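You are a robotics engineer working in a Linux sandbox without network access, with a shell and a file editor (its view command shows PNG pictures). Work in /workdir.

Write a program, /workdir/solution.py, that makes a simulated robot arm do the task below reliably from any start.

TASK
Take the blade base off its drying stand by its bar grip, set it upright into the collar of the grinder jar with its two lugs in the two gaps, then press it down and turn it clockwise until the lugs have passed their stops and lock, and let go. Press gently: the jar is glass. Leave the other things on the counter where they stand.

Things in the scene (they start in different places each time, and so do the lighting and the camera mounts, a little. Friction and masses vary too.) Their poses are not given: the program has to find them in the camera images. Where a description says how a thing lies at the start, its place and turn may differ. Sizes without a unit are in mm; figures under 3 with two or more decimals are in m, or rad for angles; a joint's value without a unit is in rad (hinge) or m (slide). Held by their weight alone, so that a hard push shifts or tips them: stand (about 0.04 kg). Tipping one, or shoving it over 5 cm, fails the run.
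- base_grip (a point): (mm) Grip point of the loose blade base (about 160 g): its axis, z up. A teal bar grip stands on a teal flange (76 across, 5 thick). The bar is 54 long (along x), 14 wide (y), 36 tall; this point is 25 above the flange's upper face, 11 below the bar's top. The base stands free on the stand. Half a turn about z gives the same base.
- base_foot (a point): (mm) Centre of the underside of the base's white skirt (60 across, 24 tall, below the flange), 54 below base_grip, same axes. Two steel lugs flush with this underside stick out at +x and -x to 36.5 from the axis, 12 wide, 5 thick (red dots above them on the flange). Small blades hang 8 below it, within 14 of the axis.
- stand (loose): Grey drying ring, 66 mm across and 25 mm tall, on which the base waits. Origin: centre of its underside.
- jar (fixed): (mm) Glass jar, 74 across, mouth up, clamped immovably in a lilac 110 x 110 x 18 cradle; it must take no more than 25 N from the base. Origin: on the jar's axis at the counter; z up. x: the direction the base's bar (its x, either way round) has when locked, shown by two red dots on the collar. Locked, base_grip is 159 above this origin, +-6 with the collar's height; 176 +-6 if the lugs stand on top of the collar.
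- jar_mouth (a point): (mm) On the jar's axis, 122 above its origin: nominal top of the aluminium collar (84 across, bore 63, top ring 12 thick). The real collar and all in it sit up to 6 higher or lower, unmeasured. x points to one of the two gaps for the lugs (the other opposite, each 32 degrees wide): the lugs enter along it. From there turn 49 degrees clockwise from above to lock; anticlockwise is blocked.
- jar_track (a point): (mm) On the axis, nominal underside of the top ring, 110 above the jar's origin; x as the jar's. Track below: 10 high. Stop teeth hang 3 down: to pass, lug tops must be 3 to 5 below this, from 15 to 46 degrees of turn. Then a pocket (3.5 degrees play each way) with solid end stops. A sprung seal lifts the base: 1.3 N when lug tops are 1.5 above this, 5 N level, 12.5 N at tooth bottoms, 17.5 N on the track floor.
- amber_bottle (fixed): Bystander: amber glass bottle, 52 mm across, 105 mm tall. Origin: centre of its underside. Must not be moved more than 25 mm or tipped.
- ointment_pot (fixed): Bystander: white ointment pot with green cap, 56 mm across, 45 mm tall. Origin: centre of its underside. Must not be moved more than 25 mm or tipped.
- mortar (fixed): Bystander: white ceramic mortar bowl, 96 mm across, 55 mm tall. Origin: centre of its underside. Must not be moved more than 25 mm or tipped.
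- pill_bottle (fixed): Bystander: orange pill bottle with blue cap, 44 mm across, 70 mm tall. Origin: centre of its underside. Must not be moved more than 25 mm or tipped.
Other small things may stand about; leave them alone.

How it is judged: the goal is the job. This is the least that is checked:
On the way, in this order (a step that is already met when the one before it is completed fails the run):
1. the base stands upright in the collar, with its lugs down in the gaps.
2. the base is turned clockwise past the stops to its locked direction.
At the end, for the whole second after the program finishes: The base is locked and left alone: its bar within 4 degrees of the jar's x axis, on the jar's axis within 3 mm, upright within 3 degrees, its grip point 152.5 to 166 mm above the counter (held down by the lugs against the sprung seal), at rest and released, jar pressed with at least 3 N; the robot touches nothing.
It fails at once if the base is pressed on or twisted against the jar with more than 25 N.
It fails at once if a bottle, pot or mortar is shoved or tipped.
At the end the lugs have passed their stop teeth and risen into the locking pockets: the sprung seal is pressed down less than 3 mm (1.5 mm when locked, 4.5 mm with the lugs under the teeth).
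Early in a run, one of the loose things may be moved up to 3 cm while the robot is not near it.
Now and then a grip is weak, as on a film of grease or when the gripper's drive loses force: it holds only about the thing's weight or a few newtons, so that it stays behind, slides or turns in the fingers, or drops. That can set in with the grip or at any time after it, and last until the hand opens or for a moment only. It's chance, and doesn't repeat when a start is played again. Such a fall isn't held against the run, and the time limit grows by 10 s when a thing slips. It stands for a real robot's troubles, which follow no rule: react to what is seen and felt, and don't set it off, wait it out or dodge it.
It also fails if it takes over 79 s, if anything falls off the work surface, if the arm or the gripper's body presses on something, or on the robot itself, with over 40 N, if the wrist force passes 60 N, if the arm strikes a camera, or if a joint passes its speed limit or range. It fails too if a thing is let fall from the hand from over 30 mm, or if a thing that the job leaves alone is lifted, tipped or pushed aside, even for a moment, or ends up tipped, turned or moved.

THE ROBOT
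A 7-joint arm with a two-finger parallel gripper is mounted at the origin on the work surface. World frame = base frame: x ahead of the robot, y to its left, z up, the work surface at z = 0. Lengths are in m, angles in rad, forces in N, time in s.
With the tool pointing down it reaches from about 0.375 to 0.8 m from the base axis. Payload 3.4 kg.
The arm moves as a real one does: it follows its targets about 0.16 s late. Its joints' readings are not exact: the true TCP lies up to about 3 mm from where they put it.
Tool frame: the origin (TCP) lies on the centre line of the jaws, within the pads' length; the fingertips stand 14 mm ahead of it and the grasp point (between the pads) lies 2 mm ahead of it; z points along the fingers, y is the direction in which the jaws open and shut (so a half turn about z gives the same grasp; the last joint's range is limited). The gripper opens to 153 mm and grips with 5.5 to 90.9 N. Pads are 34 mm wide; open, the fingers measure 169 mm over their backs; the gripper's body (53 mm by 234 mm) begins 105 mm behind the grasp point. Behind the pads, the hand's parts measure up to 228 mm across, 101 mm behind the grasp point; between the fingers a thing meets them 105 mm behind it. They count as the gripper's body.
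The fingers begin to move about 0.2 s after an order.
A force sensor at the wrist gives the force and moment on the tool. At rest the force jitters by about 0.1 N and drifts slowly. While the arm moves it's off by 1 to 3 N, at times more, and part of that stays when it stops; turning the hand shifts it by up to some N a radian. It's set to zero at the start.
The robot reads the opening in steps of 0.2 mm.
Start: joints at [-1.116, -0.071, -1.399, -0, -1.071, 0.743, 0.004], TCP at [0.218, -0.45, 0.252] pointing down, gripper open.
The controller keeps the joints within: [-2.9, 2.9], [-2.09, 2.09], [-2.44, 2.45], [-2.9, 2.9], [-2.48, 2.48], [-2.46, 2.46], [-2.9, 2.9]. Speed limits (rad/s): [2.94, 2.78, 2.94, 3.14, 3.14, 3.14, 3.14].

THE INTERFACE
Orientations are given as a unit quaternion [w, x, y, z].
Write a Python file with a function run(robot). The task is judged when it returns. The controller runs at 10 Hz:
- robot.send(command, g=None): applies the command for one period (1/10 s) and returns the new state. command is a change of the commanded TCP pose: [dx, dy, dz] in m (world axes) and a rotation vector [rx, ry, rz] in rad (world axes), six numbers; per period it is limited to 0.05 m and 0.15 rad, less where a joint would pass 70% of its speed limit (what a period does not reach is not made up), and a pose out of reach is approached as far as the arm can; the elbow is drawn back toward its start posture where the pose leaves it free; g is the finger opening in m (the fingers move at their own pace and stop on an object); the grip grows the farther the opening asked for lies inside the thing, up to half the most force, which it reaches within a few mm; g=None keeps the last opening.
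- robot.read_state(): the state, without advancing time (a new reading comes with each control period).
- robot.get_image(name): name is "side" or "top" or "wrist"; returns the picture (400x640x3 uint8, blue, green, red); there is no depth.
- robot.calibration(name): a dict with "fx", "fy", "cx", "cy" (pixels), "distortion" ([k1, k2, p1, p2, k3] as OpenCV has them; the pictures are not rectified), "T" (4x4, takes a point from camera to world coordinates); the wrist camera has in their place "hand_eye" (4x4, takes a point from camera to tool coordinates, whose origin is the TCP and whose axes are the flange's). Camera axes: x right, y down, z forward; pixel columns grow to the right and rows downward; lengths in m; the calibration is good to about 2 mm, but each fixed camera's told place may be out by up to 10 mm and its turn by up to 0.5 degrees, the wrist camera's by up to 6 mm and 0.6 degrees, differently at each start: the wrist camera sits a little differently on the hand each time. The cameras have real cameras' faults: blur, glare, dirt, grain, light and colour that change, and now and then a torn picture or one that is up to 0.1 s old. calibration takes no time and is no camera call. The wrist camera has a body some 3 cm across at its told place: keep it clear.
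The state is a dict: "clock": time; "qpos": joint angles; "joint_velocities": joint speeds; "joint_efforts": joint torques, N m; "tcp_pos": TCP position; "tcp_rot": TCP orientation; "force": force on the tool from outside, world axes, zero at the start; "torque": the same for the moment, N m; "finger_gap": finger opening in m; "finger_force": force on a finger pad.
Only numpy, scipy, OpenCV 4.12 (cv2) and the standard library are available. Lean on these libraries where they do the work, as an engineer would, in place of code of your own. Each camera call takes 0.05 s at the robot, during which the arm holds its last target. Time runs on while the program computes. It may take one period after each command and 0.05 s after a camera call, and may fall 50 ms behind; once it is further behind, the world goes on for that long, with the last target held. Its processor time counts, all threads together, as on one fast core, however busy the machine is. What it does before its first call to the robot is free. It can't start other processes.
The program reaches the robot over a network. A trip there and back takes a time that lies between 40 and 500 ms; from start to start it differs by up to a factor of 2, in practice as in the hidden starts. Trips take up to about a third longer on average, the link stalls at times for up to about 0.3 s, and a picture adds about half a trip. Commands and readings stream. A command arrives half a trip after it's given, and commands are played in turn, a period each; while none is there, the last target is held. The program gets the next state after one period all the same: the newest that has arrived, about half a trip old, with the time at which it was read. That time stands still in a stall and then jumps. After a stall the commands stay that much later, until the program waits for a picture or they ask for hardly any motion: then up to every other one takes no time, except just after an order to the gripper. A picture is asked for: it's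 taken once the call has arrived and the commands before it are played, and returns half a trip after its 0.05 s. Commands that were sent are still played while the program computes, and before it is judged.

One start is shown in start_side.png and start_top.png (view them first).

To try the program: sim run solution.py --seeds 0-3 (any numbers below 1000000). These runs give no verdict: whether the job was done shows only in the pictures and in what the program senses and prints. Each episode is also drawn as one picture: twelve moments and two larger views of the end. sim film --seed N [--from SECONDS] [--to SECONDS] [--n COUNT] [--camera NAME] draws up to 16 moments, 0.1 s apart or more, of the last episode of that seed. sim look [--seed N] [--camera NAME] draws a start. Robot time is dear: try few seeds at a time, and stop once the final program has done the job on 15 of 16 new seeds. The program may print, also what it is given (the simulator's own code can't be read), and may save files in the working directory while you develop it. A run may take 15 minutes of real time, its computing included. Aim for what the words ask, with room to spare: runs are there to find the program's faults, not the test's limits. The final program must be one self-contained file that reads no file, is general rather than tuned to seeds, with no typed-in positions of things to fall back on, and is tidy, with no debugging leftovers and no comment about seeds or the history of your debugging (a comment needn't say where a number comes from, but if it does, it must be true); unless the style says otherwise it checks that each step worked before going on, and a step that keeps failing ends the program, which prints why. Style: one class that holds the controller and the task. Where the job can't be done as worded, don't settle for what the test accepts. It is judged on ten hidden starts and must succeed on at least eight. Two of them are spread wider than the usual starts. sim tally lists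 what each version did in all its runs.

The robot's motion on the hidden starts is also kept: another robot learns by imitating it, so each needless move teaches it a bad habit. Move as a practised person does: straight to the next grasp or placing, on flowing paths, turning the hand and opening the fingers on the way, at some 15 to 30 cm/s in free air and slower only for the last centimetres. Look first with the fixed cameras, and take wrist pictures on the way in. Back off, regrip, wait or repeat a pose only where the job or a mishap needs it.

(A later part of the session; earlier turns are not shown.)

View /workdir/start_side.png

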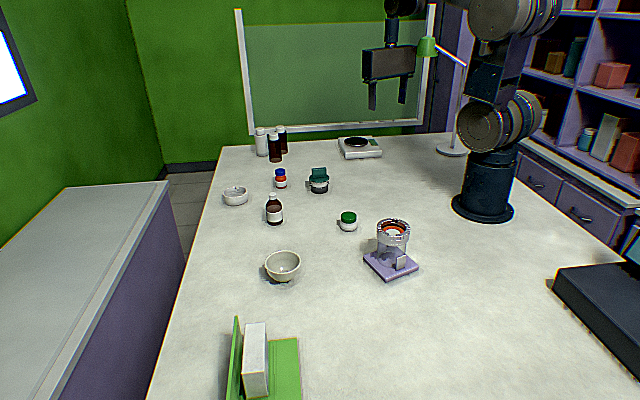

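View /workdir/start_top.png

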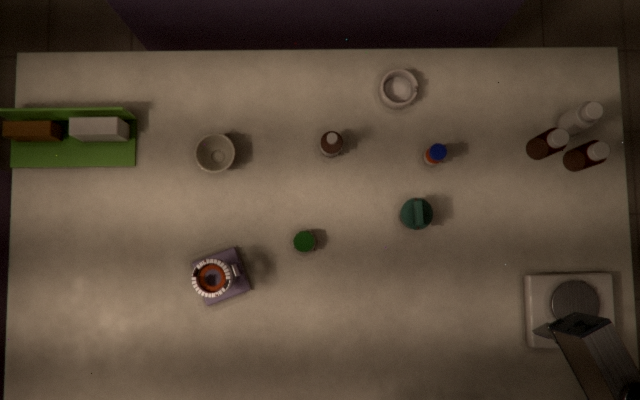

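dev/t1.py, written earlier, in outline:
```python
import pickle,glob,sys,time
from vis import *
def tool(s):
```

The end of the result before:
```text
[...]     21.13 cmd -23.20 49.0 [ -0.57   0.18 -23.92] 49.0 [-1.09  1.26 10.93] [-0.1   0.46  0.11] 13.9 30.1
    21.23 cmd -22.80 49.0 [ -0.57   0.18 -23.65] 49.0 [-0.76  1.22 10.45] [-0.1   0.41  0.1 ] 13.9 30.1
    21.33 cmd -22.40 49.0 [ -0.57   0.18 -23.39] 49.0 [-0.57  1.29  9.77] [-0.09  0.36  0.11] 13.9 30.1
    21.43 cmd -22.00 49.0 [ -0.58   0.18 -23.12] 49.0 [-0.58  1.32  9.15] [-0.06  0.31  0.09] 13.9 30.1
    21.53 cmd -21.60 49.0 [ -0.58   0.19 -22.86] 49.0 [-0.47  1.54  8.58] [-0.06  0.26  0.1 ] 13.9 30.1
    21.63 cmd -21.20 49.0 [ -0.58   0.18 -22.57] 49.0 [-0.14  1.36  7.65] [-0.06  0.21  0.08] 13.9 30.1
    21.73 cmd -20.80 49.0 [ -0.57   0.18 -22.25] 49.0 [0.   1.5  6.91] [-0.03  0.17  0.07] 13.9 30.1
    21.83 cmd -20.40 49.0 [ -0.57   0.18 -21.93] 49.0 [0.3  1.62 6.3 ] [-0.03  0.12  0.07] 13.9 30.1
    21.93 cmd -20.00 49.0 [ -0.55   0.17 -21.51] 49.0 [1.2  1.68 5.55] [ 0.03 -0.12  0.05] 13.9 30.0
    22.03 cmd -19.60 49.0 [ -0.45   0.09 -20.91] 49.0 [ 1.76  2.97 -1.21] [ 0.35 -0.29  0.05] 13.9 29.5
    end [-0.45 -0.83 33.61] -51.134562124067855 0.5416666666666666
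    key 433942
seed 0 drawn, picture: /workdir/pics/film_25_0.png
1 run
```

View /workdir/pics/film_25_0.png

```bash
cd /workdir/dev; python3 - <<'E'
from t1 import *
d=pickle.load(open('/workdir/data/r_433942.pkl','rb'))
cv2.imwrite('/workdir/pics/m.png',np.hstack([cv2.resize(s[1][30:340,180:500],None,fx=2,fy=2,interpolation=cv2.INTER_CUBIC) for s in d['shots'][2:]]))
for c,g,s in d['log'][25:80]: print(round(s['clock'],2),g,s['tcp_pos']/MM,s['force'],s['torque'],round(s['finger_gap']/MM,1),round(s['finger_force'],1))
E
```

View /workdir/pics/m.png

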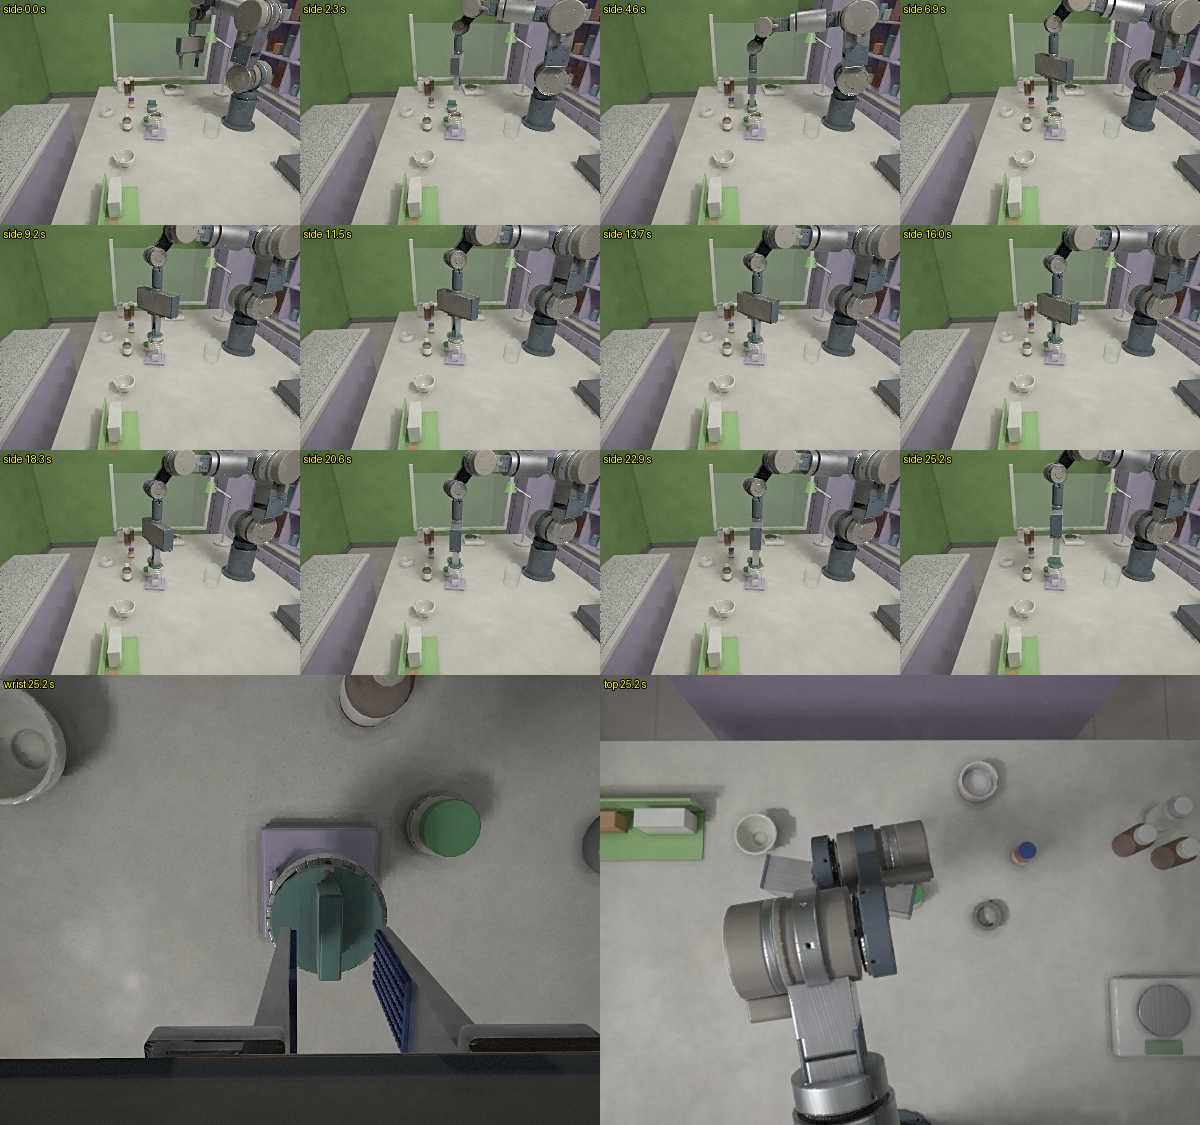

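```text
3.23 0.04 [ 529.66 -203.53  164.79] [-1.75 -0.64 -0.12] [-0.01  0.06 -0.02] 70.1 0.0
3.33 0.04 [ 529.8  -203.52  164.3 ] [-1.77 -0.68  0.39] [-0.01  0.07 -0.01] 70.1 0.0
3.42 0.04 [ 530.21 -203.68  160.84] [-1.85 -0.5   0.94] [-0.02  0.05 -0.02] 57.9 0.0
3.52 0.04 [ 529.09 -203.73  152.42] [-1.36 -0.34  0.29] [-0.    0.05 -0.01] 42.7 0.0
3.62 0.04 [ 526.93 -204.15  139.59] [-2.11 -0.71 -0.36] [-0.02  0.05 -0.01] 40.4 0.0
3.73 0.04 [ 524.64 -204.53  124.65] [-2.56 -0.58  0.01] [-0.01  0.07 -0.01] 40.1 0.0
3.83 0.04 [ 523.47 -204.92  109.97] [-1.44 -0.62  0.05] [-0.01  0.06 -0.01] 39.9 0.0
3.92 0.04 [ 523.32 -205.29   95.97] [-2.05 -0.35 -0.43] [-0.02  0.06 -0.01] 39.9 0.0
4.03 0.04 [ 522.98 -205.29   83.32] [-2.04 -0.06 -0.44] [-0.01  0.05 -0.01] 39.9 0.0
4.12 None [ 522.67 -205.19   74.06] [-1.81 -1.04 -0.81] [-0.01  0.06 -0.02] 39.9 0.0
4.22 None [ 522.87 -205.27   69.39] [-1.73 -0.74 -0.47] [-0.02  0.06 -0.01] 39.9 0.0
4.33 0.0 [ 523.62 -205.58   68.48] [-1.99 -0.47 -0.31] [-0.01  0.07 -0.01] 39.9 0.0
4.42 0.0 [ 524.1  -205.76   68.51] [-1.96 -0.48 -0.19] [-0.01  0.06 -0.02] 39.9 0.0
4.53 0.0 [ 524.18 -205.81   68.52] [-1.91 -0.39 -0.12] [-0.01  0.06 -0.02] 39.9 0.0
4.62 0.0 [ 524.14 -205.8    68.43] [-1.94 -0.62 -0.12] [-0.01  0.08 -0.01] 28.0 0.0
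4.72 0.0 [ 524.02 -205.76   68.28] [-1.93 -0.38  3.53] [-0.03  0.14 -0.01] 13.9 45.4
4.83 0.0 [ 524.02 -205.76   68.28] [-2.21 -0.29  3.89] [ 0.02  0.17 -0.01] 13.9 45.4
4.92 None [ 524.02 -205.76   68.26] [-1.98 -0.72  3.28] [-0.09  0.08 -0.04] 13.9 32.4
5.03 None [ 524.01 -205.76   68.2 ] [-1.68 -0.93  2.85] [-0.15  0.   -0.05] 13.9 30.2
5.12 None [ 523.88 -205.7    68.27] [-1.85 -0.69 -2.26] [-0.04  0.   -0.02] 13.9 30.2
5.22 None [ 522.12 -205.02   70.68] [-1.73 -0.79 -2.57] [-0.01  0.09 -0.02] 13.9 30.2
5.33 None [ 522.04 -204.99   78.69] [-2.09 -0.47 -3.12] [ 0.    0.07 -0.02] 13.9 30.2
5.42 None [ 522.98 -205.41   91.92] [-2.1  -0.48 -2.5 ] [-0.02  0.05 -0.02] 13.9 30.2
5.53 None [ 523.55 -205.64  108.69] [-2.01 -0.93 -1.52] [-0.03  0.05 -0.02] 13.9 30.2
5.62 None [ 523.48 -205.62  128.83] [-2.43 -0.52 -2.2 ] [-0.01  0.06 -0.01] 13.9 30.2
5.72 None [ 523.58 -205.45  152.59] [-1.71 -2.11 -1.26] [-0.08  0.08 -0.02] 13.9 30.2
5.83 None [ 525.01 -202.15  177.87] [-2.41 -3.28 -0.45] [-0.2   0.14 -0.01] 13.9 30.2
5.92 None [ 528.96 -189.59  197.54] [-1.6  -2.76  1.49] [-0.22  0.07 -0.03] 13.9 30.2
6.03 None [ 532.09 -167.04  206.13] [-2.18 -1.43  0.27] [-0.09  0.09 -0.03] 13.9 30.2
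6.12 None [ 534.12 -140.78  207.75] [-2.49 -1.05 -1.19] [-0.05  0.09 -0.02] 13.9 30.2
6.22 None [ 535.91 -114.23  207.47] [-3.32 -2.29 -1.34] [-0.03  0.11 -0.02] 13.9 30.2
6.33 None [538.83 -88.31 207.42] [-3.16 -1.97 -0.62] [-0.02  0.07 -0.03] 13.9 30.2
6.42 None [541.88 -63.72 207.56] [-2.89 -1.29 -1.98] [ 0.    0.05 -0.03] 13.9 30.2
6.53 None [544.12 -42.2  207.55] [-2.93 -1.94 -1.66] [ 0.02  0.07 -0.03] 13.9 30.2
6.62 None [546.06 -24.78 207.54] [-2.76 -1.21 -1.42] [ 0.02  0.09 -0.02] 13.9 30.2
6.72 None [547.84 -11.63 207.29] [-1.96 -1.4  -1.14] [ 0.03  0.07 -0.03] 13.9 30.2
6.83 None [548.8   -2.72 206.59] [-1.92 -1.46 -1.53] [ 0.02  0.07 -0.02] 13.9 30.2
6.92 None [549.17   2.05 205.97] [-2.69 -1.3  -1.37] [-0.01  0.08 -0.02] 13.9 30.2
7.03 None [549.24   3.58 205.71] [-2.43 -1.93 -1.74] [-0.04  0.08 -0.03] 13.9 30.2
7.33 None [549.33   4.12 205.72] [-2.47 -2.08 -1.78] [-0.07  0.09 -0.03] 13.9 30.2
7.43 None [549.34   4.45 205.73] [-2.44 -2.22 -1.65] [-0.09  0.08 -0.03] 13.9 30.2
7.53 None [549.33   5.63 205.73] [-2.3  -2.32 -1.62] [-0.12  0.08 -0.03] 13.9 30.2
7.63 None [549.21   9.28 205.7 ] [-2.42 -2.71 -1.69] [-0.14  0.07 -0.03] 13.9 30.2
7.73 None [548.4   16.81 205.61] [-2.51 -2.31 -1.48] [-0.14  0.07 -0.03] 13.9 30.2
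7.83 None [546.96  28.49 205.49] [-2.3  -2.39 -1.46] [-0.13  0.07 -0.03] 13.9 30.2
7.93 None [545.31  44.02 205.31] [-2.55 -1.4  -0.98] [-0.11  0.08 -0.03] 13.9 30.2
8.03 None [543.54  61.49 204.37] [-2.49 -1.97 -1.43] [-0.01  0.08 -0.03] 13.9 30.2
8.13 None [542.12  76.51 201.05] [-2.89 -1.01 -0.89] [ 0.07  0.11 -0.03] 13.9 30.2
8.23 None [541.34  84.38 193.43] [-2.37 -0.86 -0.8 ] [ 0.06  0.07 -0.02] 13.9 30.2
8.33 None [539.67  85.58 184.17] [-2.38 -2.7  -1.86] [-0.05  0.08 -0.03] 13.9 30.2
8.43 None [538.86  85.35 178.61] [-2.91 -2.26 -2.34] [-0.06  0.1  -0.03] 13.9 30.2
8.53 None [539.71  85.3  177.77] [-2.33 -1.82 -1.52] [-0.08  0.07 -0.02] 13.9 30.2
8.63 None [540.46  85.36 178.12] [-2.36 -2.21 -1.72] [-0.06  0.08 -0.03] 13.9 30.2
8.73 None [540.74  85.36 178.33] [-2.3  -1.98 -1.47] [-0.06  0.08 -0.03] 13.9 30.2
8.83 None [540.77  85.35 178.34] [-2.51 -2.02 -1.58] [-0.06  0.09 -0.03] 13.9 30.2
```

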